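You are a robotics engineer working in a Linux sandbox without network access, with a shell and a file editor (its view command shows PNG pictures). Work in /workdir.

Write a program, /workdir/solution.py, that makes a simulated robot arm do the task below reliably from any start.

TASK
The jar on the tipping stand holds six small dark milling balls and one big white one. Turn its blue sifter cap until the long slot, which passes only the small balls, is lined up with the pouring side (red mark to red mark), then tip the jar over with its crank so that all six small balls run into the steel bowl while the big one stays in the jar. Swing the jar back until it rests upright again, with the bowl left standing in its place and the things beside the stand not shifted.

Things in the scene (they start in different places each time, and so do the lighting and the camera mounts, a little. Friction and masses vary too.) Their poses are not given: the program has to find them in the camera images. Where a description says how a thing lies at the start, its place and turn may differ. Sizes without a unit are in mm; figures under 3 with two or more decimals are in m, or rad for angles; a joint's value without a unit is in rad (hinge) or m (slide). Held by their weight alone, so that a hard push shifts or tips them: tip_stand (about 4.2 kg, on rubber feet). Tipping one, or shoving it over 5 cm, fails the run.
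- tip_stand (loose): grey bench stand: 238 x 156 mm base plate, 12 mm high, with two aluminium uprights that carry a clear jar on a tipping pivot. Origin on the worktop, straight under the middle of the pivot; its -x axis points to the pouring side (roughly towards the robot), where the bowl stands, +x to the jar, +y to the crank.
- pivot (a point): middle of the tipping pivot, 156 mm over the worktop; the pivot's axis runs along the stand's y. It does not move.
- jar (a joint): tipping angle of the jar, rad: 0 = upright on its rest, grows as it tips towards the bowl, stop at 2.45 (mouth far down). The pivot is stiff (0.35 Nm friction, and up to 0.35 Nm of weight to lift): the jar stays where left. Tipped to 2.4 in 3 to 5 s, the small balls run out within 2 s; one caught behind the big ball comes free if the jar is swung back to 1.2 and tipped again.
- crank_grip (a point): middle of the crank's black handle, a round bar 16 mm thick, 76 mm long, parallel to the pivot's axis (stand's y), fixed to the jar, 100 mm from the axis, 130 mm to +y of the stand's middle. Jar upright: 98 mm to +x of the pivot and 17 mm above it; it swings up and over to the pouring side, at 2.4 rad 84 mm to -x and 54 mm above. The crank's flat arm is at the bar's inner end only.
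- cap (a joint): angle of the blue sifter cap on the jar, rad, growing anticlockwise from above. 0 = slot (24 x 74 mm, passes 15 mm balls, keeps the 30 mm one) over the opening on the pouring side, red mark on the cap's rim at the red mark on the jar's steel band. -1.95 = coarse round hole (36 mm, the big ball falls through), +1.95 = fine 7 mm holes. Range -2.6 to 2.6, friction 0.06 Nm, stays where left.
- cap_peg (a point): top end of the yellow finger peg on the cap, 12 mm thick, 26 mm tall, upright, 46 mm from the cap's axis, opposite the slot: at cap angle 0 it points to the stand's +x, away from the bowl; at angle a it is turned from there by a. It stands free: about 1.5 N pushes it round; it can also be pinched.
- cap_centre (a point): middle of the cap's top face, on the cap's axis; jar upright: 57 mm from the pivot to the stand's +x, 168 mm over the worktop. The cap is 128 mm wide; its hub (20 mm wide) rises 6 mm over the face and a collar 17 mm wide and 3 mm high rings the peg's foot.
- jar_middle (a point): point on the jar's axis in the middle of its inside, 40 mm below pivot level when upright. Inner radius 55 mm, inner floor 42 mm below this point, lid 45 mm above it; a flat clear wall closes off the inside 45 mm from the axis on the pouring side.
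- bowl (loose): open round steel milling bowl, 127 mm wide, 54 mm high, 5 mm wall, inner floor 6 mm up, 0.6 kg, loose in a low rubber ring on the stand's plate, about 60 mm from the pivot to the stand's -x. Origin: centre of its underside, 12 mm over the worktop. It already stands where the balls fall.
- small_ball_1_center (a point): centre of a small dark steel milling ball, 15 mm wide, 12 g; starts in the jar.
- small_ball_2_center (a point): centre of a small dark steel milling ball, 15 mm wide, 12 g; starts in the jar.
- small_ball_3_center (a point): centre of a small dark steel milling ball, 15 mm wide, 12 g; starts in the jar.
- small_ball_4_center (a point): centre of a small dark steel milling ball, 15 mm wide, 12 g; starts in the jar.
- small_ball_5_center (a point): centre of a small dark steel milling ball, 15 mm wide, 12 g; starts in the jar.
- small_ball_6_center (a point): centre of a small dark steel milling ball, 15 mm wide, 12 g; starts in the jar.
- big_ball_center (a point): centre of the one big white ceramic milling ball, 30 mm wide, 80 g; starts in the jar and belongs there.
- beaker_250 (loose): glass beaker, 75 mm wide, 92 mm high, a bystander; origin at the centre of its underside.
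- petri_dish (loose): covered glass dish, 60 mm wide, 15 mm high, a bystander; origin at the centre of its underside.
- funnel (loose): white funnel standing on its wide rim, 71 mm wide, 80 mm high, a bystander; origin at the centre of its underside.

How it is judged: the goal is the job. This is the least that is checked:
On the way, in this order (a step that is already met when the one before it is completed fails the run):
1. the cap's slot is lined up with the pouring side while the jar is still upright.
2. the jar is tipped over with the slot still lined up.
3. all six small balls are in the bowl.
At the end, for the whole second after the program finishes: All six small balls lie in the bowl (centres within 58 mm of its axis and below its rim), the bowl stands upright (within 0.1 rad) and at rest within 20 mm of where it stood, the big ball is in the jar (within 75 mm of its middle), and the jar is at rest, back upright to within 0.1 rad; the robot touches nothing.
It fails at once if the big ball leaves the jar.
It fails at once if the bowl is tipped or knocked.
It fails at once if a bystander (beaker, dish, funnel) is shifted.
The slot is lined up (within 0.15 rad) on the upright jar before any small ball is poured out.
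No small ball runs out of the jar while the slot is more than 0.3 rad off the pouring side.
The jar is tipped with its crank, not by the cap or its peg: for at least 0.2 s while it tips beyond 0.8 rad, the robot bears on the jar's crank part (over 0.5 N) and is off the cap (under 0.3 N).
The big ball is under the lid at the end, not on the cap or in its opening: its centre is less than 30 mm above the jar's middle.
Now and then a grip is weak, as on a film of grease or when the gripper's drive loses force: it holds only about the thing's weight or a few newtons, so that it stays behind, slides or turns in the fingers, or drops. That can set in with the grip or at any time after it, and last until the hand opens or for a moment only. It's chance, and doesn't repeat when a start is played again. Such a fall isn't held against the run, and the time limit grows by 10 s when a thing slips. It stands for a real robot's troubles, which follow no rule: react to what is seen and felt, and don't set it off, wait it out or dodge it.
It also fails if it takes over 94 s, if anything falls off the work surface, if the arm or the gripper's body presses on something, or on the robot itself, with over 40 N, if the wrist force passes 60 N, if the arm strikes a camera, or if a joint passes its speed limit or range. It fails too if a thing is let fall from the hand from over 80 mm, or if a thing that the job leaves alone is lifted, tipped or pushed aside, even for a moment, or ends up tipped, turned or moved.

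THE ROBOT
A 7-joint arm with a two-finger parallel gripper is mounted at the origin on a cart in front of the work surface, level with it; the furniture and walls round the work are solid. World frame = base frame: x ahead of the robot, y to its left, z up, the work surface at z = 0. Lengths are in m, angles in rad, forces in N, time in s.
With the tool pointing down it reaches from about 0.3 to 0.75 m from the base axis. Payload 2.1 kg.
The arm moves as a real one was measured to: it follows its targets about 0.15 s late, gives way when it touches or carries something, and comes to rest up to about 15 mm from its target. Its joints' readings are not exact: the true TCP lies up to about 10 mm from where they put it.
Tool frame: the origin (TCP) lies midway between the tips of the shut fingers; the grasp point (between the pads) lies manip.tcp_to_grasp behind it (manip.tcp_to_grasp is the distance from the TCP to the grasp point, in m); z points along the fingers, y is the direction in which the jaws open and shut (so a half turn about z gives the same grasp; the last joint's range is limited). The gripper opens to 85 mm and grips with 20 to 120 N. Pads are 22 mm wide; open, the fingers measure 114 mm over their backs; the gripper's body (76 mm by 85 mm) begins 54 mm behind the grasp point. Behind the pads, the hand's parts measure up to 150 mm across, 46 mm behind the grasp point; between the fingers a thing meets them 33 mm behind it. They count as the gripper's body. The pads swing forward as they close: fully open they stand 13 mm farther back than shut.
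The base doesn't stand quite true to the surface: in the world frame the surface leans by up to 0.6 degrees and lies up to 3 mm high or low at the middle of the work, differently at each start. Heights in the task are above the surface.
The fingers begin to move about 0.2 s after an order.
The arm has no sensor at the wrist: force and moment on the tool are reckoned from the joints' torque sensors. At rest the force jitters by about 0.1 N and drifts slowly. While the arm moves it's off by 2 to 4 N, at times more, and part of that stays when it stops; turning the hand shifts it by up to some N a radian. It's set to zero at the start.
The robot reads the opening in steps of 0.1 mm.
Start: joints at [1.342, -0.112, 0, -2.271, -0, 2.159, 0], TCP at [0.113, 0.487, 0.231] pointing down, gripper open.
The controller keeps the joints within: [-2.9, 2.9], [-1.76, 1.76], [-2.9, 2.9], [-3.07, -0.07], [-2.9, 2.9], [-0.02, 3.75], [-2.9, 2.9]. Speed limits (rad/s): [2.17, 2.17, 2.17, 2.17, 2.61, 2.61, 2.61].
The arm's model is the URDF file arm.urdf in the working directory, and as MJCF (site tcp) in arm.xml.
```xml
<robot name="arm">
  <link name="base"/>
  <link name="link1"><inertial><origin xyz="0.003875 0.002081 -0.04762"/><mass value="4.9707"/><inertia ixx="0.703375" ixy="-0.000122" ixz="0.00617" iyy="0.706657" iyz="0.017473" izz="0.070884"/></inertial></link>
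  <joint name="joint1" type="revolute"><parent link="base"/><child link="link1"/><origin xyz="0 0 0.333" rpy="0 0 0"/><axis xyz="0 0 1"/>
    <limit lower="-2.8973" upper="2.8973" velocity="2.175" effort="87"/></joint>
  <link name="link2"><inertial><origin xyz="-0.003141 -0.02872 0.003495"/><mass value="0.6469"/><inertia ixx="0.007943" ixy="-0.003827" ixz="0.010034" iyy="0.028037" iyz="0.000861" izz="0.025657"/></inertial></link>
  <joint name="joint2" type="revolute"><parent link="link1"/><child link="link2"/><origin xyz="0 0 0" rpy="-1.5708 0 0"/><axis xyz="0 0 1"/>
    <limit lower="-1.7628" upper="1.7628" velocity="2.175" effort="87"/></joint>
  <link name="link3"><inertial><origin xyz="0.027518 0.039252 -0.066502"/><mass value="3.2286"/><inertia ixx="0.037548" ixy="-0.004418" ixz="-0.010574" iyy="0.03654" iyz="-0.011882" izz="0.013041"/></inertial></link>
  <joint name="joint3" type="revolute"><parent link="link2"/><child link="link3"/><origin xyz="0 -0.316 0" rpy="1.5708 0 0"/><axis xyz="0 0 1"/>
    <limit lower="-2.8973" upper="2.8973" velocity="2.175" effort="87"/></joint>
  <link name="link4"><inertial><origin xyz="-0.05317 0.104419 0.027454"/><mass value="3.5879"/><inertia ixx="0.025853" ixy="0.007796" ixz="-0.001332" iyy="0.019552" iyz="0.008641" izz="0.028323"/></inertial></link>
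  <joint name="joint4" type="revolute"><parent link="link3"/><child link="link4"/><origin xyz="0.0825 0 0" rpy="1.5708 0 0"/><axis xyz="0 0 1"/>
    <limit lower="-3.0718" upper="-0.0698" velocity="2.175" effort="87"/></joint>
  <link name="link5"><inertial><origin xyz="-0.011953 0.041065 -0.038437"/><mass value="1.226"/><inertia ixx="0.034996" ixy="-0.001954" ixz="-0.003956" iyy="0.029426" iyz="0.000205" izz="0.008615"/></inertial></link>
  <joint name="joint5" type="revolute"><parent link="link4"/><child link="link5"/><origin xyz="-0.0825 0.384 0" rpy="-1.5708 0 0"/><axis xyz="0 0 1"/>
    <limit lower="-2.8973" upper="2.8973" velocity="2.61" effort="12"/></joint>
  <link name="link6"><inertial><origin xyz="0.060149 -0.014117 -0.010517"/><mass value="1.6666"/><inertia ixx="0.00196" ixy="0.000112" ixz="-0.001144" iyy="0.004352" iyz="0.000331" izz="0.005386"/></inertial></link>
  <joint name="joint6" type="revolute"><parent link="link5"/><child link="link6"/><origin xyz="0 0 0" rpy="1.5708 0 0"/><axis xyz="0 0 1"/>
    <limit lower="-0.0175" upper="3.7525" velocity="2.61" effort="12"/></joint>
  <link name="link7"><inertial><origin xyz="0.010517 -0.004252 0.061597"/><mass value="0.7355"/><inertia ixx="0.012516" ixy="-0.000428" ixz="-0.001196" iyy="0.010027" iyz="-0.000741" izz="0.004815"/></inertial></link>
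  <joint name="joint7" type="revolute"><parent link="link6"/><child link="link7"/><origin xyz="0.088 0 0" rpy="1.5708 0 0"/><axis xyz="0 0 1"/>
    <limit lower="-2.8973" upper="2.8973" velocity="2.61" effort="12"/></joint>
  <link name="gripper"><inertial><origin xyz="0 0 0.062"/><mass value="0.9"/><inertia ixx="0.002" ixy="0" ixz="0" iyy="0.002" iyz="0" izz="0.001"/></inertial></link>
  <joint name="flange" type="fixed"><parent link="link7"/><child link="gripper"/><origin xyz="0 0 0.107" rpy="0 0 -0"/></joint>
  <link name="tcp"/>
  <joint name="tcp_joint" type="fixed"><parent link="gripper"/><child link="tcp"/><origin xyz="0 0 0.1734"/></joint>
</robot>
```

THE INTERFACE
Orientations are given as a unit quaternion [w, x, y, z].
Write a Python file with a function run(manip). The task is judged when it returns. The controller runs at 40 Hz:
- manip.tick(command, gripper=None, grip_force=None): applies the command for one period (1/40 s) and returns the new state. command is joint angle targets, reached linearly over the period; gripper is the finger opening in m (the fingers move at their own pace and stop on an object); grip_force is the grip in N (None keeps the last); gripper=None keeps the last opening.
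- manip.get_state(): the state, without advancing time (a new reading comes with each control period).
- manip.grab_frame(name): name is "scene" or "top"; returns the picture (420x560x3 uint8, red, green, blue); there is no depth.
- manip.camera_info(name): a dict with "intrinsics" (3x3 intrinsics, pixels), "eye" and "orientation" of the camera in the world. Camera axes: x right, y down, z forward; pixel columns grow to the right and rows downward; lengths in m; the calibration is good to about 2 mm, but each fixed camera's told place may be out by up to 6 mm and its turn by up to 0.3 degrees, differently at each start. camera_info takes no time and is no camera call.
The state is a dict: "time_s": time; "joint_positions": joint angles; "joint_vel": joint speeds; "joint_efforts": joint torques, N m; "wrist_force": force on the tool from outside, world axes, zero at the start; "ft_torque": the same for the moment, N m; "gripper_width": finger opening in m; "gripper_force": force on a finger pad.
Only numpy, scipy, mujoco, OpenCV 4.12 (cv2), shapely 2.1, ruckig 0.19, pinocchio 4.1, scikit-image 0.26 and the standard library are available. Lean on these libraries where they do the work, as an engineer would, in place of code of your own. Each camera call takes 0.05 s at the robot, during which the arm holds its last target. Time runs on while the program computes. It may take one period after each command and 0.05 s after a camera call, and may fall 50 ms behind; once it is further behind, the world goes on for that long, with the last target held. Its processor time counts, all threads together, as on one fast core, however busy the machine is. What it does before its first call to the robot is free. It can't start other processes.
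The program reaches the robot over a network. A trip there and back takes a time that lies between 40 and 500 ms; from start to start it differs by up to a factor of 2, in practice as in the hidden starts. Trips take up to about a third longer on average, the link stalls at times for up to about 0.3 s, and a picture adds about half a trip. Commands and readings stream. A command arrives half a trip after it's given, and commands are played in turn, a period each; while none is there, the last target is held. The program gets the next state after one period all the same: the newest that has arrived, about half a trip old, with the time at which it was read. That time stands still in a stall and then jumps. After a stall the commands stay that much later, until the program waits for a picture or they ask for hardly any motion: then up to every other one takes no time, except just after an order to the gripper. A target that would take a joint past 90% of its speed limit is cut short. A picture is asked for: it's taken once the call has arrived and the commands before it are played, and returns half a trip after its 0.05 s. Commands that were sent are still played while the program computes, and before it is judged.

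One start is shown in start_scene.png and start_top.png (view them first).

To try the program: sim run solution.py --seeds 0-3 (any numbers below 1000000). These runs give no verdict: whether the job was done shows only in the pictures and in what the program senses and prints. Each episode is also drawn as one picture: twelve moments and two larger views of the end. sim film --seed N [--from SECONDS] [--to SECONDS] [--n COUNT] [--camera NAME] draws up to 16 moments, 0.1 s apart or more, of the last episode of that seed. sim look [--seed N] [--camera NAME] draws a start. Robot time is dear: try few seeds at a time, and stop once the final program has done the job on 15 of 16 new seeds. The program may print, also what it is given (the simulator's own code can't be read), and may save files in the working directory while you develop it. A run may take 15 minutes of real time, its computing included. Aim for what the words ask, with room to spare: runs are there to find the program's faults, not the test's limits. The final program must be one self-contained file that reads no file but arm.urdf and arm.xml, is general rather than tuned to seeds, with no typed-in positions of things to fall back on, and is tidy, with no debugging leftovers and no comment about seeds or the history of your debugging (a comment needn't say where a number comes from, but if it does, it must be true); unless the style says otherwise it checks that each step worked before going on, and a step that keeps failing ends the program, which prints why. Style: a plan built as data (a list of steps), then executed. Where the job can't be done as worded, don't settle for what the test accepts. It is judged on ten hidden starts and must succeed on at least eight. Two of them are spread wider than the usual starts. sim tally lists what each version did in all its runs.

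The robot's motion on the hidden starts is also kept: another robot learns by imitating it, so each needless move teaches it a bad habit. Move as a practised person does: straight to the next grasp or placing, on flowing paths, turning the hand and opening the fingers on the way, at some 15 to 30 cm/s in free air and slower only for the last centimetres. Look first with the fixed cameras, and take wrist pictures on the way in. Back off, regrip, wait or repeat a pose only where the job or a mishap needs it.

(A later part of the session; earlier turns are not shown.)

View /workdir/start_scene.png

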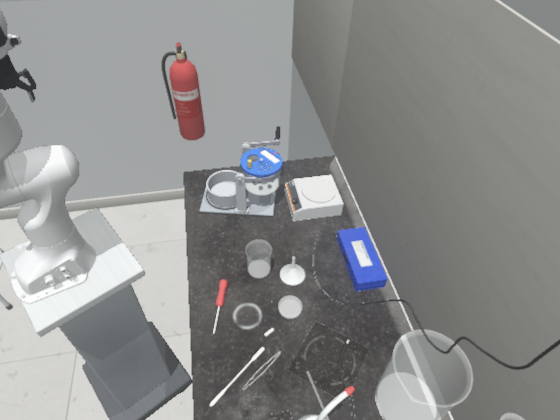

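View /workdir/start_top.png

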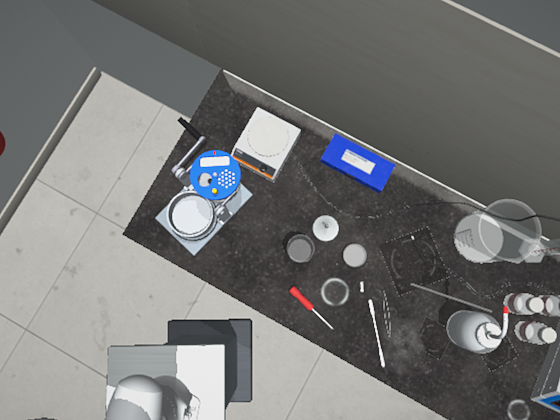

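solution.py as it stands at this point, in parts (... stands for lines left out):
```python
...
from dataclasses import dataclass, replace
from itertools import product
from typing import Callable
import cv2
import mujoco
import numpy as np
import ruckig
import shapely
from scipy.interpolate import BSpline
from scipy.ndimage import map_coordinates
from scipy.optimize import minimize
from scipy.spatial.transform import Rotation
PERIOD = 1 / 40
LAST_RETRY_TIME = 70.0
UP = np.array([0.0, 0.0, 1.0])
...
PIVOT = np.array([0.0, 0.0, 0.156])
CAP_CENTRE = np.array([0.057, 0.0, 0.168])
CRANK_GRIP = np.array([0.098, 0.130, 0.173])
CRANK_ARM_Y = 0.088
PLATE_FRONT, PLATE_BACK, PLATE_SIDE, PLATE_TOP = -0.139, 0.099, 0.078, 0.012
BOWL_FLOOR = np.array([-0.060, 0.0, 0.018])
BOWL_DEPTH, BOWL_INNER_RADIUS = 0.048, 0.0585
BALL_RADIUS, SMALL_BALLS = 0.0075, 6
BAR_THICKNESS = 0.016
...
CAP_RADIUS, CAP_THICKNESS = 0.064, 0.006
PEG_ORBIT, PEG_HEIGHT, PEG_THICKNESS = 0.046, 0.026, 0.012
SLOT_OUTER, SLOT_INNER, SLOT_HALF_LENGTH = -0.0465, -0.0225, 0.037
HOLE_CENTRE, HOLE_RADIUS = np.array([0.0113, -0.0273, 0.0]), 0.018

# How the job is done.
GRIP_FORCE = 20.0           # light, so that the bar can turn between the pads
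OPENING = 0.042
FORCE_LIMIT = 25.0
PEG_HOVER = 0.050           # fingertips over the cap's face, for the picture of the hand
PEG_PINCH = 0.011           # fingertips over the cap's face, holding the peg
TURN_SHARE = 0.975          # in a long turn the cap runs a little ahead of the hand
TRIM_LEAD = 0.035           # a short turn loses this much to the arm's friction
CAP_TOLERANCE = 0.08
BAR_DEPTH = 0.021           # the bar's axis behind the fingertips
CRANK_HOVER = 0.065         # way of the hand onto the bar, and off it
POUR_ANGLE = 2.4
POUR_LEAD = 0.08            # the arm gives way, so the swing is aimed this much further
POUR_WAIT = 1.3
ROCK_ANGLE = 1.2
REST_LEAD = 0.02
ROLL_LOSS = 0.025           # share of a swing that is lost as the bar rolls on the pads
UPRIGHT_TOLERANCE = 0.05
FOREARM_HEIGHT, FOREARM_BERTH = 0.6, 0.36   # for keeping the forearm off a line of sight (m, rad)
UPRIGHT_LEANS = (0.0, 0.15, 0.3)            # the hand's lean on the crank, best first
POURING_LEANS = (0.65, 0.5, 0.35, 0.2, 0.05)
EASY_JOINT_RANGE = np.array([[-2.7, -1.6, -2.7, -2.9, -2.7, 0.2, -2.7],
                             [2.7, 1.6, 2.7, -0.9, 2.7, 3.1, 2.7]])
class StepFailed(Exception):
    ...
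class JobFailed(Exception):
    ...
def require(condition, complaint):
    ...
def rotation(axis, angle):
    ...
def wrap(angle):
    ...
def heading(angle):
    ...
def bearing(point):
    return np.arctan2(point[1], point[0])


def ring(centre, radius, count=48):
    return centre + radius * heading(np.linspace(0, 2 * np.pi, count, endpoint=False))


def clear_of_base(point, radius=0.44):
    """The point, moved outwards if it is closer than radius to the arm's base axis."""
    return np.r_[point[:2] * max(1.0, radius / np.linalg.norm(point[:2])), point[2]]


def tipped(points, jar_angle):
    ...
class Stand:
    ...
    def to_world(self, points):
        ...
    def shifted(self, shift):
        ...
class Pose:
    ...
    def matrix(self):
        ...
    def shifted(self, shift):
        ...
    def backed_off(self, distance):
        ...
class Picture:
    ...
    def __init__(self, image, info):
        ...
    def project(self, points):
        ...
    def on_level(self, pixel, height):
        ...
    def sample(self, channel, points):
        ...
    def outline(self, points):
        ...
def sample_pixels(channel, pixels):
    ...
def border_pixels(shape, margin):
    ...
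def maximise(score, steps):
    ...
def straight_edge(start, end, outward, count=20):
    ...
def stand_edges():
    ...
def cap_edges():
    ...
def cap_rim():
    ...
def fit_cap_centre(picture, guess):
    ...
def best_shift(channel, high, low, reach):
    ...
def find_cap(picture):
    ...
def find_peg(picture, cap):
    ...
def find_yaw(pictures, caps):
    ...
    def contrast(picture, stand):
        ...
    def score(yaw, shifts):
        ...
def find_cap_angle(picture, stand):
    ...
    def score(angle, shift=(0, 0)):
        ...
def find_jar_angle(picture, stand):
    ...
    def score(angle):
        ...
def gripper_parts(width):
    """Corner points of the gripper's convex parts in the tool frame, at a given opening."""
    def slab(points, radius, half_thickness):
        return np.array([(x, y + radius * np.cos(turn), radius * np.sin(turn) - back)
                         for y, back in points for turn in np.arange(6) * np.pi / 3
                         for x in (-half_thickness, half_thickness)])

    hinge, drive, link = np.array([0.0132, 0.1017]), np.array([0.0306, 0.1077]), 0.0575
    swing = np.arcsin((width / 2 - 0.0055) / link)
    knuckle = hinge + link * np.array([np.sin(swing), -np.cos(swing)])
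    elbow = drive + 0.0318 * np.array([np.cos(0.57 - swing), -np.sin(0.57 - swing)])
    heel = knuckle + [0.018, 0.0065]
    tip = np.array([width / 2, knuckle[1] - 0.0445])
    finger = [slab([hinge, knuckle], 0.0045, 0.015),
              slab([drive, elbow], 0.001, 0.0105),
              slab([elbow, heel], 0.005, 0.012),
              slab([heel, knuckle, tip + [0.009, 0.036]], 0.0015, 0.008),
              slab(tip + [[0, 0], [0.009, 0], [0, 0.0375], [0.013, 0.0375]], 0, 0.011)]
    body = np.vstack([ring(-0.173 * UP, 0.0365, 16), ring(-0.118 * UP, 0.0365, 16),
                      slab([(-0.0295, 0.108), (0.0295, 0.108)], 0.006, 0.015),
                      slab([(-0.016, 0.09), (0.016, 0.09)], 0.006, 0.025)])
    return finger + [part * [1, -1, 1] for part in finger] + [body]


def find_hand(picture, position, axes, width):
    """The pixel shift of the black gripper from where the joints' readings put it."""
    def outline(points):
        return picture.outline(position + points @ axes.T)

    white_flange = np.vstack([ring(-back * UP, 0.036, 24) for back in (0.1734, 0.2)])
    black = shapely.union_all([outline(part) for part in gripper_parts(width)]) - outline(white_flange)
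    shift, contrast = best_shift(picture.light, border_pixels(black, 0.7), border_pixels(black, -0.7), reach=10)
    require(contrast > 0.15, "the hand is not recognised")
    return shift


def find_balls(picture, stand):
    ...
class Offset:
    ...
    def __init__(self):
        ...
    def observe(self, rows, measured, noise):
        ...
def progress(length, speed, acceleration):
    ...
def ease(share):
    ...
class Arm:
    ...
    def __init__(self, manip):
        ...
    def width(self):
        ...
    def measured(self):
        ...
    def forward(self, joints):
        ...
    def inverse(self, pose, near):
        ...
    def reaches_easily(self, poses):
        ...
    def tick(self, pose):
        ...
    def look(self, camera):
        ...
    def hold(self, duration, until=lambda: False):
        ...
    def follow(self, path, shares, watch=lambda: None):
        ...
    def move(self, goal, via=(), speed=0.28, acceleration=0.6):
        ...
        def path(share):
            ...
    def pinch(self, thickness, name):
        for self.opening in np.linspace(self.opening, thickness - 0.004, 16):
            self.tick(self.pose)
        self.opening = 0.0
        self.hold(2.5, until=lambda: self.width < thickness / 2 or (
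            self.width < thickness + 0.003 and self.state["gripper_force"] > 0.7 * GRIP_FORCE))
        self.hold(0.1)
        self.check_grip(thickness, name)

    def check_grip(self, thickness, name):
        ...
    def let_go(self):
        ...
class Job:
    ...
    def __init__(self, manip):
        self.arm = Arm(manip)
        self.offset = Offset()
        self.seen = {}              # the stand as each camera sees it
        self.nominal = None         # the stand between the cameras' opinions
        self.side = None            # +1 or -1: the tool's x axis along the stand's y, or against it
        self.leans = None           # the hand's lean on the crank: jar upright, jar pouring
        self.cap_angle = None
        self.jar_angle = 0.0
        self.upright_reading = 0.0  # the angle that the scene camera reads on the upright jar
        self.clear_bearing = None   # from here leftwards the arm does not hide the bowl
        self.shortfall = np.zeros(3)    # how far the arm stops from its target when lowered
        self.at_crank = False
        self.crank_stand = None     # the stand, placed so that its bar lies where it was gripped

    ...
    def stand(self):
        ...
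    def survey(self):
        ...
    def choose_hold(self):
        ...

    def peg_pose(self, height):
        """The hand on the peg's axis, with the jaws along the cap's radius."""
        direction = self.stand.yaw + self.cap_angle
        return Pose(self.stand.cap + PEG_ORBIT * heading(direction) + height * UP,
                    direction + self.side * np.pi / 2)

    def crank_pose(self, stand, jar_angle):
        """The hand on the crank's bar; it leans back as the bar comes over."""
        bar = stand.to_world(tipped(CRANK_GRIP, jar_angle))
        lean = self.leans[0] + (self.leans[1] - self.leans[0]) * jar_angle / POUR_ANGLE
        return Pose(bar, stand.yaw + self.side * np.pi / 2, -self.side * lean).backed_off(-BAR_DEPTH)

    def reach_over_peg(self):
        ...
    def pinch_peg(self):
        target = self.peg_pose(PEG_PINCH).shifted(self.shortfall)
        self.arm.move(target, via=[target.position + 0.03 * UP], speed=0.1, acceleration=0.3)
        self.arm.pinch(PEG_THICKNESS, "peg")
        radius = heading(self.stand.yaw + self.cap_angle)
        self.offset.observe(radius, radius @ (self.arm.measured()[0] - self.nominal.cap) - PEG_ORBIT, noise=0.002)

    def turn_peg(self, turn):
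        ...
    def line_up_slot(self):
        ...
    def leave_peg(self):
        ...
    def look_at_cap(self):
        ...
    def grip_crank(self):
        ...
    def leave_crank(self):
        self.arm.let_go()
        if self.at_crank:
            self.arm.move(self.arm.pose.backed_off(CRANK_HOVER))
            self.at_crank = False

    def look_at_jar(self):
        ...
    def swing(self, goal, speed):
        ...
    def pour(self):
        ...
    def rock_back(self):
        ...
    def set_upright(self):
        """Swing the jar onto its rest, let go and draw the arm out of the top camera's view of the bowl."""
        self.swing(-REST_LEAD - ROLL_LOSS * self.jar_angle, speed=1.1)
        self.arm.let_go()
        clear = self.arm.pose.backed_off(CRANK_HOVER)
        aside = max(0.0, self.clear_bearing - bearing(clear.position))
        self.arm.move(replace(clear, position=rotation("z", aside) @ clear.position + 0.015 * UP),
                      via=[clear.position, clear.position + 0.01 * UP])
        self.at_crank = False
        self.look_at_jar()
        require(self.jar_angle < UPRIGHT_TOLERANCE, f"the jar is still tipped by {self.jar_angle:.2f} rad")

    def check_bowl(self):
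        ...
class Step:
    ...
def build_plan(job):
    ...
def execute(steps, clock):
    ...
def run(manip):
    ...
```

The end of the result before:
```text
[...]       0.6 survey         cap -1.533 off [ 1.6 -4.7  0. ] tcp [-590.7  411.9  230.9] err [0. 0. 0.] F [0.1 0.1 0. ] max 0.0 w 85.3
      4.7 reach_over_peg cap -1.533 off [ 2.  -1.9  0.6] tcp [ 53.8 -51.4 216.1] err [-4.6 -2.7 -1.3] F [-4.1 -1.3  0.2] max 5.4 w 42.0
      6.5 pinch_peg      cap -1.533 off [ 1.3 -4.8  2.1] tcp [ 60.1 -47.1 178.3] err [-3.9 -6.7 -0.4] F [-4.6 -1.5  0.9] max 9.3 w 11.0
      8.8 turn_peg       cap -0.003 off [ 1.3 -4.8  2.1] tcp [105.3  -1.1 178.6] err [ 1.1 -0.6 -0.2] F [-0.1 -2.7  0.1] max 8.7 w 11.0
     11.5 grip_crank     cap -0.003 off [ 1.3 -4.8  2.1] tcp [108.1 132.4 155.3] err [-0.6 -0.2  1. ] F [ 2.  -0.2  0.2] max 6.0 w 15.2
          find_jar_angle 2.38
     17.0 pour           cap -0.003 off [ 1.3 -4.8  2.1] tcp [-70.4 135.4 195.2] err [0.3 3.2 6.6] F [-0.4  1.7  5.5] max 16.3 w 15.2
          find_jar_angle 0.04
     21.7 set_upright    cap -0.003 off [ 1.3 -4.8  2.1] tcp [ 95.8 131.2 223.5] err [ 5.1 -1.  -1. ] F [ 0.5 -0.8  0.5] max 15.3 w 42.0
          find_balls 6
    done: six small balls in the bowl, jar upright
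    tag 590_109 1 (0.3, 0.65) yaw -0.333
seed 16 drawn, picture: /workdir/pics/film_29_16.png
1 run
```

```bash
cd /workdir; cat > fit2.py <<'E'
import sys,pickle,glob,os
import solution as S
from solution import *
np.set_printoptions(precision=1,suppress=True)
X=[]
for f in sorted(glob.glob('data/r_*.pkl')):
    d=pickle.load(open(f,'rb'))
    for k in(2,3):
        n,i,im,st=d['F'][k]
        class M:
            def get_state(s):return st
        A=Arm(M());p=Picture(im,d['info'][n]);pos,ax=A.measured();X.append((p,pos,ax,A.width,find_hand(p,pos,ax,A.width)))
def box(x,y,z): return np.array(list(product(x,y,z)))
def sil(x,P):
    p,pos,ax,w,sh=x;P={k:v/1e3 for k,v in P.items()};o=lambda q:p.outline(pos+q@ax.T)
    parts=gripper_parts(w)[:-1]+[np.vstack([ring(-.173*UP,.0365,16),ring(-P['bs']*UP,.0365,16),box((-P['bx'],P['bx']),(-P['by'],P['by']),(-P['b2'],))]),box((-P['px'],P['px']),(-P['py'],P['py']),(-P['ps'],-.13))]
    white=[np.vstack([ring(-b*UP,.036,24) for b in(.1734,.2)]),box((0,P['hl']),(-P['hw'],P['hw']),(-P['hs'],-.22))@rotation('z',P['ha']*10).T]
    return shapely.union_all([o(q) for q in parts])-shapely.union_all([o(q) for q in white])
def sc(P):
    t=0
    for x in X:
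        s=sil(x,P);t+=sample_pixels(x[0].light,border_pixels(s,.7)+x[4]).mean()-sample_pixels(x[0].light,border_pixels(s,-.7)+x[4]).mean()
    return t/len(X)
P=dict(bs=135,bx=16,by=36,b2=108,px=15,py=22,ps=86,hl=85,hw=28,hs=190,ha=78.5)
P['ha']=max((78.5,-78.5,235.6,-235.6),key=lambda a:sc(dict(P,ha=a)));b=sc(P)
for step in(4,2,1):
    for k in P:
        if k=='ha':continue
        for st in(step,-step):
            while (v:=sc(Q:=dict(P,**{k:P[k]+st})))>b+1e-4:P,b=Q,v
    print(b,P)
r=[]
for x in X[::2][:16]:
    p=x[0];u,v=p.project(x[1]).astype(int);im=np.dstack([p.brightness.astype('u1')]*3);c=cv2.resize(im[v-62:v+18,u-30:u+30],None,fx=4,fy=4,interpolation=cv2.INTER_CUBIC)
    s=sil(x,P);print(x[4],*best_shift(p.light,border_pixels(s,.7),border_pixels(s,-.7),10))
    for g in shapely.get_rings(shapely.get_parts(s)):cv2.polylines(c,[((np.array(g.coords)+x[4]-[u-30,v-62]+.5)*4).astype(np.int32)],True,(0,0,255),1)
    r.append(c)
cv2.imwrite('pics/h.png',np.vstack([np.hstack(r[i:i+8]) for i in(0,8)]))
E
python3 fit2.py
```

View /workdir/pics/h.png

```text
0.48485807 {'bs': 127, 'bx': 0, 'by': 36, 'b2': 116, 'px': 19, 'py': 26, 'ps': 86, 'hl': 97, 'hw': 32, 'hs': 190, 'ha': 78.5}
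0.49400678 {'bs': 127, 'bx': 0, 'by': 36, 'b2': 116, 'px': 15, 'py': 28, 'ps': 82, 'hl': 97, 'hw': 30, 'hs': 190, 'ha': 78.5}
0.49674198 {'bs': 127, 'bx': 0, 'by': 36, 'b2': 116, 'px': 14, 'py': 27, 'ps': 81, 'hl': 97, 'hw': 31, 'hs': 190, 'ha': 78.5}
[-2.5  1.1] [-2.5  1. ] 0.47418976
[-3.3 -1. ] [-3.3 -1. ] 0.47452736
[-1.1 -0.7] [-1.3 -0.3] 0.42372322
[-1.6  0.3] [-1.7  0.1] 0.76539516
[-1.7 -2.5] [-1.6 -2.9] 0.3304081
[-3.3 -2.3] [-3.3 -2.1] 0.28934526
[-2.1  0.6] [-2.1  0.6] 0.41088057
[-3.3 -1.9] [-3.1 -1.7] 0.5205493
[-1.   0.4] [-0.8  0.4] 0.39940262
[-0.4 -1.4] [-0.3 -1.4] 0.4105034
[-0.4 -0.8] [-0.1  0.1] 0.63451385
[-4.3  0.1] [-4.   0.1] 0.4031
[-1.1 -1.3] [-1.3 -1.1] 0.43997622
[-2.3 -0.6] [-2.  -0.3] 0.5724354
[-0.8 -1.1] [-1.  -0.8] 0.63385916
[-2.  -1.9] [-2.1 -2. ] 0.4818735
```

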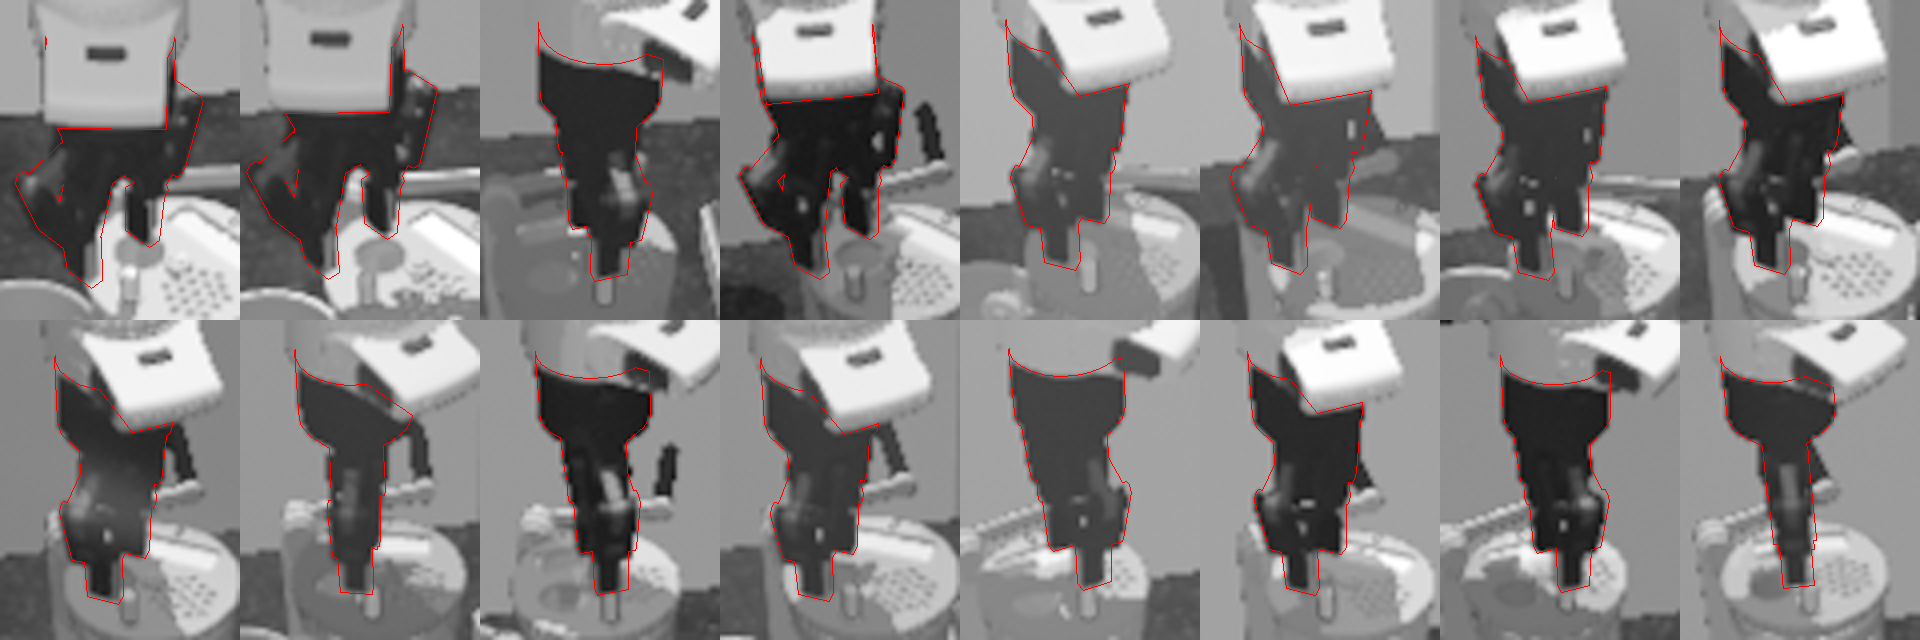

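```bash
cd /workdir; python3 - <<'E'
s=open('solution.py').read()
def rep(a,b):
    global s
    assert s.count(a)==1,a
    s=s.replace(a,b)
def between(a,b,new):
    global s
    i=s.index(a);j=s.index(b,i);s=s[:i]+new+s[j:]
between("    body = np.vstack(","\n\ndef find_hand",'''    body = np.vstack([ring(-0.173 * UP, 0.0365, 16), ring(-0.127 * UP, 0.0365, 16),
                      [(0, -0.036, -0.116), (0, 0.036, -0.116)]])
    palm = box((-0.014, 0.014), (-0.027, 0.027), (-0.13, -0.081))
    return finger + [part * [1, -1, 1] for part in finger] + [body, palm]


def wrist_parts():
    """Corner points of the white flange and its housing, which hide the top of the gripper."""
    return [np.vstack([ring(-back * UP, 0.036, 24) for back in (0.1734, 0.2)]),
            box((0, 0.097), (-0.031, 0.031), (-0.22, -0.19)) @ rotation("z", np.pi / 4).T]
''')
between("    def outline(points):\n        return picture.outline(position","    shift, contrast = best_shift(picture.light",'''    def outline(parts):
        return shapely.union_all([picture.outline(position + part @ axes.T) for part in parts])

    black = outline(gripper_parts(width)) - outline(wrist_parts())
''')
rep("def clear_of_base(",'''def box(xs, ys, zs):
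    return np.array(list(product(xs, ys, zs)))


def clear_of_base(''')
rep("PEG_PINCH = 0.011  ","PEG_PINCH = 0.012  ")
rep("REST_LEAD = 0.02\nROLL_LOSS = 0.025           # share of a swing that is lost as the bar rolls on the pads",
    "REST_LEAD = 0.025           # presses the jar lightly onto its rest\nROLL_LOSS = 0.04            # share of the bar's turn between the pads by which it rolls along them")
rep("        self.swing(-REST_LEAD - ROLL_LOSS * self.jar_angle, speed=1.1)\n","        spin = self.jar_angle - (self.lean(self.jar_angle) - self.lean(0))\n        self.swing(-REST_LEAD - ROLL_LOSS * spin, speed=1.1)\n")
rep("        lean = self.leans[0] + (self.leans[1] - self.leans[0]) * jar_angle / POUR_ANGLE\n","")
rep("-self.side * lean)","-self.side * self.lean(jar_angle))")
rep("    def crank_pose(",'''    def lean(self, jar_angle):
        upright, pouring = self.leans
        return upright + (pouring - upright) * jar_angle / POUR_ANGLE

    def crank_pose(''')
between("        self.hold(2.5, until","        self.check_grip(thickness, name)\n\n    def check",'''        self.hold(1.5, until=lambda: self.width < thickness + 0.001)
        self.hold(0.15)
''')
between("        target = self.peg_pose(PEG_PINCH)","        radius = heading",'''        """Lower the hand and pinch; after a miss aim lower, after meeting the cap higher."""
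        target = self.peg_pose(self.pinch_height).shifted(self.shortfall)
        try:
            self.arm.move(target, via=[target.position + 0.03 * UP], speed=0.1, acceleration=0.3)
            self.arm.pinch(PEG_THICKNESS, "peg")
        except StepFailed:
            self.pinch_height += 0.004 if self.arm.width > PEG_THICKNESS else -0.003
            raise
''')
rep("        self.at_crank = False\n        self.crank_stand","        self.pinch_height = PEG_PINCH\n        self.at_crank = False\n        self.crank_stand")
open('solution.py','w').write(s)
E
cat solution.py wrap.py > dev.py; sim run dev.py --seeds 17-19; sed -n '/^class Arm/,$p' solution.py
```

```text
seed 17: ran (25.24 s, 0.1 s of it while the program computed)
  peaks (forces smoothed over 0.04 s; joint_speed as a share of its limit): {'wrist_N': 12.26, 'joint_speed': 0.49}
  printed:
          find_jar_angle 0.0
      0.8 survey         cap -1.102 off [ 2.9 -4.1  0. ] tcp [-676.1  290.4  230.9] err [-0. -0. -0.] F [ 0.2 -0.1 -0.1] max 0.0 w 85.3
      5.2 reach_over_peg cap -1.102 off [ 6.9 -2.8  0.3] tcp [ 69.7 -45.3 216.4] err [-4.  -3.  -1.3] F [0.4 0.9 0.4] max 5.1 w 42.0
      7.1 pinch_peg      cap -1.102 off [ 7.2 -7.   2.6] tcp [ 79.5 -42.3 178.8] err [-1.9 -8.4 -0.2] F [ 5.  -3.1 -1.2] max 7.8 w 11.0
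      9.2 turn_peg       cap -0.028 off [ 7.2 -7.   2.6] tcp [104.8  -2.5 179.2] err [-0.1 -2.2  0.2] F [ 3.  -0.7  0.6] max 6.9 w 11.0
     12.0 grip_crank     cap -0.028 off [ 7.2 -7.   2.6] tcp [100.8 130.7 151.3] err [-1.1 -2.3 -2. ] F [1.7 1.  1.2] max 6.2 w 15.3
          find_jar_angle 2.41
     17.6 pour           cap -0.028 off [ 7.2 -7.   2.6] tcp [-69.5 134.4 191.7] err [2.2 3.5 6.1] F [2.1 5.2 5.4] max 14.1 w 15.2
          find_jar_angle -0.01
     22.4 set_upright    cap -0.028 off [ 7.2 -7.   2.6] tcp [ 90.9 158.7 220.9] err [ 1.8  1.1 -0.7] F [0.3 0.2 1.4] max 11.5 w 42.0
          find_balls 6
    done: six small balls in the bowl, jar upright
    tag 545_168 1 (0.0, 0.65) yaw -0.613
seed 18: ran (25.78 s, 0.1 s of it while the program computed)
  peaks (forces smoothed over 0.04 s; joint_speed as a share of its limit): {'wrist_N': 12.9, 'joint_speed': 0.5}
  printed:
          find_jar_angle 0.0
      0.8 survey         cap -1.571 off [ 2.8 -4.1  0. ] tcp [-693.4  361.3  230.9] err [0. 0. 0.] F [-0.3  0.   0.2] max 0.0 w 85.3
      5.4 reach_over_peg cap -1.571 off [ 3.4 -0.9  0.6] tcp [ 52.  -51.9 215.9] err [-4.4 -2.7 -1.5] F [ 4.5  0.3 -0.1] max 4.9 w 42.0
      7.4 pinch_peg      cap -1.571 off [ 3.  -8.2  4.9] tcp [ 58.8 -49.3 176.8] err [ -3.1 -13.2  -0.4] F [ 1.2 -7.9  4.7] max 10.0 w 11.0
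      9.7 turn_peg       cap 0.032 off [ 3.  -8.2  4.9] tcp [103.   -0.  177.7] err [-3.4  0.1  0.5] F [-1.  -2.   2.3] max 9.5 w 10.9
     12.6 grip_crank     cap 0.032 off [ 3.  -8.2  4.9] tcp [ 98.9 130.7 150.6] err [-3.5 -1.9 -2.9] F [-5.1 -2.4  1.9] max 7.1 w 15.3
          find_jar_angle 2.44
     18.2 pour           cap 0.032 off [ 3.  -8.2  4.9] tcp [-71.9 134.7 191.4] err [1.5 3.7 6.4] F [4.2 3.6 3.9] max 14.2 w 15.2
          find_jar_angle 0.0
     23.0 set_upright    cap 0.032 off [ 3.  -8.2  4.9] tcp [ 95.9 151.2 220.3] err [ 2.1  0.4 -0.7] F [ 1.1 -0.9  0.8] max 12.0 w 42.0
          find_balls 6
    done: six small balls in the bowl, jar upright
    tag 534_227 1 (0.0, 0.65) yaw -0.592
seed 19: ran (24.37 s, 0.1 s of it while the program computed)
  peaks (forces smoothed over 0.04 s; joint_speed as a share of its limit): {'wrist_N': 11.6, 'joint_speed': 0.53}
  printed:
          find_jar_angle -0.01
      0.6 survey         cap -1.433 off [ 4.4 -2.3  0. ] tcp [-717.2  -75.2  230.9] err [-0. -0.  0.] F [-0.2  0.1  0.1] max 0.0 w 85.3
      4.7 reach_over_peg cap -1.433 off [8.3 0.1 0.1] tcp [ 57.1 -53.  216.3] err [-2.3 -5.  -1.7] F [-0.4  1.5 -1.8] max 4.5 w 42.0
      6.5 pinch_peg      cap -1.433 off [ 9.4 -2.3  1.5] tcp [ 64.2 -46.6 178.8] err [-0.3 -8.4 -1.5] F [ 1.9 -2.7  0.9] max 11.4 w 11.0
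      8.7 turn_peg       cap -0.015 off [ 9.4 -2.3  1.5] tcp [104.8  -4.4 179.5] err [ 0.7 -3.5 -0.8] F [ 0.1 -0.1 -1.9] max 5.0 w 11.0
     11.5 grip_crank     cap -0.015 off [ 9.4 -2.3  1.5] tcp [100.8 130.1 152.8] err [ 0.5 -4.8 -0.8] F [ 1.   2.4 -2. ] max 5.4 w 15.2
          find_jar_angle 2.39
     16.9 pour           cap -0.015 off [ 9.4 -2.3  1.5] tcp [-71.3 133.2 192.2] err [0.5 2.9 5. ] F [1.6 4.9 3. ] max 13.3 w 15.2
          find_jar_angle -0.01
     22.0 set_upright    cap -0.015 off [ 9.4 -2.3  1.5] tcp [ -2.7 204.1 220.6] err [-0.1  0.3 -2.6] F [ 2.4  2.5 -3.1] max 11.1 w 42.0
          find_balls 6
    done: six small balls in the bowl, jar upright
    tag 540_158 1 (0.0, 0.65) yaw -1.086
seed 17 drawn, picture: /workdir/pics/film_32_17.png
seed 18 drawn, picture: /workdir/pics/film_32_18.png
seed 19 drawn, picture: /workdir/pics/film_32_19.png
3 run
class Arm:
    """Streams tool poses to the robot and watches the force on the way."""

    def __init__(self, manip):
        self.manip = manip
        self.model = mujoco.MjModel.from_xml_path("arm.xml")
        self.data = mujoco.MjData(self.model)
        self.state = manip.get_state()
        self.joints = np.array(self.state["joint_positions"])
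        position, axes = self.forward(self.joints)
        self.pose = Pose(position, bearing(axes[:, 0]))
        self.opening = self.width

    @property
    def width(self):
        return self.state["gripper_width"]

    def measured(self):
        """The tool's position and axes by the joints' readings."""
        return self.forward(self.state["joint_positions"])

    def forward(self, joints):
        self.data.qpos[:] = joints
        mujoco.mj_kinematics(self.model, self.data)
        return self.data.site_xpos[0].copy(), self.data.site_xmat[0].reshape(3, 3).copy()

    def inverse(self, pose, near):
        """Joints for a pose, found from the joints near, with the elbow kept up; None if out of reach."""
        joints, goal, jacobian = near.copy(), pose.matrix, np.zeros((6, 7))
        low, high = self.model.jnt_range.T
        for _ in range(20):
            position, axes = self.forward(joints)
            error = np.r_[pose.position - position, Rotation.from_matrix(goal @ axes.T).as_rotvec()]
            if np.abs(error).max() < 1e-5:
                return joints if np.all((joints > low + 0.04) & (joints < high - 0.04)) else None
            mujoco.mj_comPos(self.model, self.data)
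            mujoco.mj_jacSite(self.model, self.data, jacobian[:3], jacobian[3:], 0)
            posture = -0.1 * joints * np.eye(7)[2]
            joints += posture + np.linalg.lstsq(jacobian, error - jacobian @ posture, rcond=None)[0]
        return None

    def reaches_easily(self, poses):
        """Whether the arm can run through the poses well inside its joints' ranges."""
        base = bearing(poses[0].position)
        joints = np.array([base, 0.3, 0.0, -1.9, 0.0, 2.2, base - poses[0].yaw])
        for pose in poses:
            joints = self.inverse(pose, joints)
            if joints is None or np.any((joints < EASY_JOINT_RANGE[0]) | (joints > EASY_JOINT_RANGE[1])):
                return False
        return True

    def tick(self, pose):
        if pose is not self.pose:
            joints = self.inverse(pose, self.joints)
            require(joints is not None, "the path leaves the arm's reach")
            self.joints, self.pose = joints, pose
        self.state = self.manip.tick(self.joints, self.opening, GRIP_FORCE)

    def look(self, camera):
        picture = Picture(self.manip.grab_frame(camera), self.manip.camera_info(camera))
        self.state = self.manip.get_state()
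        return picture

    def hold(self, duration, until=lambda: False):
        """Keep still for a time, or until a condition is met."""
        for _ in range(round(duration / PERIOD)):
            self.tick(self.pose)
            if until():
                return

    def follow(self, path, shares, watch=lambda: None):
        """Run along path(share), fading out any gap between its start and the present target."""
        gap = self.pose.position - path(0.0).position
        limit = max(FORCE_LIMIT, np.linalg.norm(self.state["wrist_force"]) + 5)
        for share in shares:
            self.tick(path(share).shifted(gap * (1 - ease(3 * share))))
            require(np.linalg.norm(self.state["wrist_force"]) < limit, "the hand meets too much force")
            watch()

    def move(self, goal, via=(), speed=0.28, acceleration=0.6):
        """Move to a pose on a smooth curve that rounds off the corners via, turning on the way."""
        start = self.pose
        corners = np.array([start.position, *via, goal.position])
        degree = min(2, len(corners) - 1)
        knots = np.r_[[0] * degree, np.linspace(0, 1, len(corners) - degree + 1), [1] * degree]
        curve = BSpline(knots, corners, degree)(np.linspace(0, 1, 400))
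        travelled = np.r_[0, np.cumsum(np.linalg.norm(np.diff(curve, axis=0), axis=1))]

        def path(share):
            position = np.array([np.interp(share * travelled[-1], travelled, axis) for axis in curve.T])
            turned = ease(share)
            return Pose(position, start.yaw + turned * (goal.yaw - start.yaw),
                        start.pitch + turned * (goal.pitch - start.pitch))

        turn = max(abs(goal.yaw - start.yaw), abs(goal.pitch - start.pitch))
        self.follow(path, progress(max(travelled[-1], 0.25 * turn), speed, acceleration))

    def pinch(self, thickness, name):
        for self.opening in np.linspace(self.opening, thickness - 0.004, 16):
            self.tick(self.pose)
        self.opening = 0.0
        self.hold(1.5, until=lambda: self.width < thickness + 0.001)
        self.hold(0.15)
        self.check_grip(thickness, name)

    def check_grip(self, thickness, name):
        require(abs(self.width - thickness) < 0.005, f"the {name} is not between the pads")

    def let_go(self):
        """Open the fingers, and give them time to part."""
        if self.opening < OPENING:
            self.opening = OPENING
            self.hold(0.3)


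# ---------------------------------------------------------------- the job

class Job:
    """The steps of the job and what is known so far. Each step checks its own result."""

    def __init__(self, manip):
        self.arm = Arm(manip)
        self.offset = Offset()
        self.seen = {}              # the stand as each camera sees it
        self.nominal = None         # the stand between the cameras' opinions
        self.side = None            # +1 or -1: the tool's x axis along the stand's y, or against it
        self.leans = None           # the hand's lean on the crank: jar upright, jar pouring
        self.cap_angle = None
        self.jar_angle = 0.0
        self.upright_reading = 0.0  # the angle that the scene camera reads on the upright jar
        self.clear_bearing = None   # from here leftwards the arm does not hide the bowl
        self.shortfall = np.zeros(3)    # how far the arm stops from its target when lowered
        self.pinch_height = PEG_PINCH
        self.at_crank = False
        self.crank_stand = None     # the stand, placed so that its bar lies where it was gripped

    @property
    def stand(self):
        """The stand in the arm's coordinates."""
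        return self.nominal.shifted(self.offset.value)

    def survey(self):
        top, scene = self.arm.look("top"), self.arm.look("scene")
        top_cap = find_cap(top)
        scene_cap, contrast = fit_cap_centre(scene, top_cap)
        require(contrast > 0.1, "the two cameras disagree about the cap")
        yaw = find_yaw([top, scene], [top_cap, scene_cap])
        self.seen = {"top": Stand(top_cap, yaw), "scene": Stand(scene_cap, yaw)}
        self.nominal = Stand(0.6 * top_cap + 0.4 * scene_cap, yaw)
        self.cap_angle = find_cap_angle(top, self.seen["top"])
        require(abs(wrap(find_peg(top, top_cap) - yaw - self.cap_angle)) < 0.2, "the peg is not opposite the slot")
        self.upright_reading = find_jar_angle(scene, self.seen["scene"])
        sight_line = top.on_level(top.project(self.seen["top"].to_world(BOWL_FLOOR)), FOREARM_HEIGHT)
        self.clear_bearing = bearing(sight_line) + FOREARM_BERTH

    def choose_hold(self):
        """Pick the way round and the lean of the hand with which the arm reaches the whole job."""
        for pouring, side, upright in product(POURING_LEANS, (1, -1), UPRIGHT_LEANS):
            self.side, self.leans = side, (upright, pouring)
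            swing = [self.crank_pose(self.stand, angle) for angle in np.linspace(0, POUR_ANGLE + POUR_LEAD, 13)]
            if (self.arm.reaches_easily([self.peg_pose(PEG_HOVER)])
                    and self.arm.reaches_easily([swing[0].backed_off(CRANK_HOVER), *swing])):
                return
        raise StepFailed("the crank is out of reach")

    def peg_pose(self, height):
        """The hand on the peg's axis, with the jaws along the cap's radius."""
        direction = self.stand.yaw + self.cap_angle
        return Pose(self.stand.cap + PEG_ORBIT * heading(direction) + height * UP,
                    direction + self.side * np.pi / 2)

    def lean(self, jar_angle):
        upright, pouring = self.leans
        return upright + (pouring - upright) * jar_angle / POUR_ANGLE

    def crank_pose(self, stand, jar_angle):
        """The hand on the crank's bar; it leans back as the bar comes over."""
        bar = stand.to_world(tipped(CRANK_GRIP, jar_angle))
        return Pose(bar, stand.yaw + self.side * np.pi / 2, -self.side * self.lean(jar_angle)).backed_off(-BAR_DEPTH)

    def reach_over_peg(self):
        hover = self.peg_pose(PEG_HOVER)
        way = hover.position - self.arm.pose.position
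        rise = 0.07 * min(1.0, np.linalg.norm(way) / 0.3) * UP
        via = [clear_of_base(hover.position - share * way + rise) for share in (0.7, 0.1)]
        self.arm.opening = OPENING
        self.arm.move(hover, via)
        self.arm.hold(0.1)
        picture = self.arm.look("scene")
        position, axes = self.arm.measured()
        self.shortfall = hover.position - position
        shift = find_hand(picture, position, axes, self.arm.width)
        pixels_per_metre = (picture.project(position + 0.001 * np.eye(3)) - picture.project(position)).T / 0.001
        camera_error = self.seen["scene"].cap - self.nominal.cap
        self.offset.observe(pixels_per_metre, pixels_per_metre @ camera_error - shift, noise=0.5)

    def pinch_peg(self):
        """Lower the hand and pinch; after a miss aim lower, after meeting the cap higher."""
        target = self.peg_pose(self.pinch_height).shifted(self.shortfall)
        try:
            self.arm.move(target, via=[target.position + 0.03 * UP], speed=0.1, acceleration=0.3)
            self.arm.pinch(PEG_THICKNESS, "peg")
        except StepFailed:
            self.pinch_height += 0.004 if self.arm.width > PEG_THICKNESS else -0.003
            raise
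        radius = heading(self.stand.yaw + self.cap_angle)
        self.offset.observe(radius, radius @ (self.arm.measured()[0] - self.nominal.cap) - PEG_ORBIT, noise=0.002)

    def turn_peg(self, turn):
        """Carry the peg round the cap's axis, turning the hand with it, and look at the result."""
        axis, yaw = self.stand.cap, self.arm.pose.yaw
        lever = self.arm.measured()[0] - axis
        lever[2] = self.arm.pose.position[2] - axis[2]
        self.arm.follow(lambda share: Pose(axis + rotation("z", share * turn) @ lever, yaw + share * turn),
                        progress(abs(turn), 1.4, 3.0), watch=lambda: self.arm.check_grip(PEG_THICKNESS, "peg"))
        self.arm.hold(0.15)
        self.look_at_cap()

    def line_up_slot(self):
        self.turn_peg(-TURN_SHARE * self.cap_angle)
        for _ in range(2):
            if abs(self.cap_angle) > CAP_TOLERANCE:
                self.turn_peg(-self.cap_angle - np.sign(self.cap_angle) * TRIM_LEAD)
        require(abs(self.cap_angle) <= CAP_TOLERANCE, f"the slot is {self.cap_angle:.2f} rad off")

    def leave_peg(self):
        self.arm.let_go()
        height = self.stand.cap[2] + PEG_HOVER
        self.arm.move(self.arm.pose.shifted((height - self.arm.pose.position[2]) * UP))

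    def look_at_cap(self):
        self.cap_angle = find_cap_angle(self.arm.look("scene"), self.seen["scene"])

    def grip_crank(self):
        self.arm.let_go()
        target = self.crank_pose(self.stand, self.jar_angle).shifted(self.shortfall)
        above = target.backed_off(CRANK_HOVER).position
        start = self.arm.pose.position
        lifted = np.array([*start[:2], max(start[2] + 0.005, above[2])])
        self.at_crank = True
        self.arm.move(target, via=[lifted, above, target.backed_off(0.03).position], speed=0.2)
        self.arm.pinch(BAR_THICKNESS, "crank's bar")
        position, axes = self.arm.measured()
        bar = position - BAR_DEPTH * axes[:, 2]
        self.crank_stand = self.stand.shifted(bar - self.stand.to_world(tipped(CRANK_GRIP, self.jar_angle)))

    def leave_crank(self):
        self.arm.let_go()
        if self.at_crank:
            self.arm.move(self.arm.pose.backed_off(CRANK_HOVER))
            self.at_crank = False

    def look_at_jar(self):
        self.jar_angle = find_jar_angle(self.arm.look("scene"), self.seen["scene"]) - self.upright_reading

    def swing(self, goal, speed):
        start, self.jar_angle = self.jar_angle, goal
        self.arm.follow(lambda share: self.crank_pose(self.crank_stand, start + share * (goal - start)),
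                        progress(abs(goal - start), speed, 2 * speed),
                        watch=lambda: self.arm.check_grip(BAR_THICKNESS, "crank's bar"))

    def pour(self):
        self.swing(POUR_ANGLE + POUR_LEAD, speed=0.8)
        self.arm.hold(POUR_WAIT)
        reached = find_jar_angle(self.arm.look("scene"), self.seen["scene"])
        require(reached > POUR_ANGLE - 0.15, f"the jar only tipped to {reached:.2f} rad")

    def rock_back(self):
        self.swing(ROCK_ANGLE, speed=1.1)

    def set_upright(self):
        """Swing the jar onto its rest, let go and draw the arm out of the top camera's view of the bowl."""
        spin = self.jar_angle - (self.lean(self.jar_angle) - self.lean(0))
        self.swing(-REST_LEAD - ROLL_LOSS * spin, speed=1.1)
        self.arm.let_go()
        clear = self.arm.pose.backed_off(CRANK_HOVER)
        aside = max(0.0, self.clear_bearing - bearing(clear.position))
        self.arm.move(replace(clear, position=rotation("z", aside) @ clear.position + 0.015 * UP),
                      via=[clear.position, clear.position + 0.01 * UP])
        self.at_crank = False
        self.look_at_jar()
        require(self.jar_angle < UPRIGHT_TOLERANCE, f"the jar is still tipped by {self.jar_angle:.2f} rad")

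    def check_bowl(self):
        count = len(find_balls(self.arm.look("top"), self.seen["top"]))
        require(count >= SMALL_BALLS, f"only {count} balls are seen in the bowl")


@dataclass(frozen=True)
class Step:
    name: str
    action: Callable[[], None]
    recovery: tuple = ()        # steps to take before trying again
    attempts: int = 3


def build_plan(job):
    off_peg = (Step("let go of the peg", job.leave_peg), Step("find the cap's angle", job.look_at_cap))
    off_crank = (Step("let go of the crank", job.leave_crank), Step("find the jar's angle", job.look_at_jar))
    reach = Step("reach over the peg and locate the hand", job.reach_over_peg)
    pinch = Step("pinch the peg", job.pinch_peg, (*off_peg, reach))
    grip = Step("grip the crank", job.grip_crank, off_crank)
    pour = Step("tip the jar", job.pour, (*off_crank, grip), attempts=4)
    rock = Step("rock the jar back", job.rock_back, (*off_crank, grip))
    set_upright = Step("set the jar upright", job.set_upright, (*off_crank, grip))
    return [
        Step("find the stand", job.survey),
        Step("choose how to hold the crank", job.choose_hold, attempts=1),
        reach,
        pinch,
        Step("line up the slot", job.line_up_slot, (*off_peg, pinch)),
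        grip,
        pour,
        set_upright,
        Step("find six balls in the bowl", job.check_bowl, (grip, pour, rock, pour, set_upright)),
    ]


def execute(steps, clock):
    for step in steps:
        for attempt in range(1, step.attempts + 1):
            try:
                step.action()
                break
            except StepFailed as failure:
                if attempt == step.attempts or clock() > LAST_RETRY_TIME:
                    raise JobFailed(f"could not {step.name} in {attempt} tries: {failure}") from None
                print(f"{step.name}: {failure}; trying again")
            execute(step.recovery, clock)


def run(manip):
    job = Job(manip)
    try:
        execute(build_plan(job), clock=lambda: job.arm.state["time_s"])
        print("done: six small balls in the bowl, jar upright")
    except JobFailed as failure:
        print(f"stopped: {failure}")
        job.arm.let_go()
```

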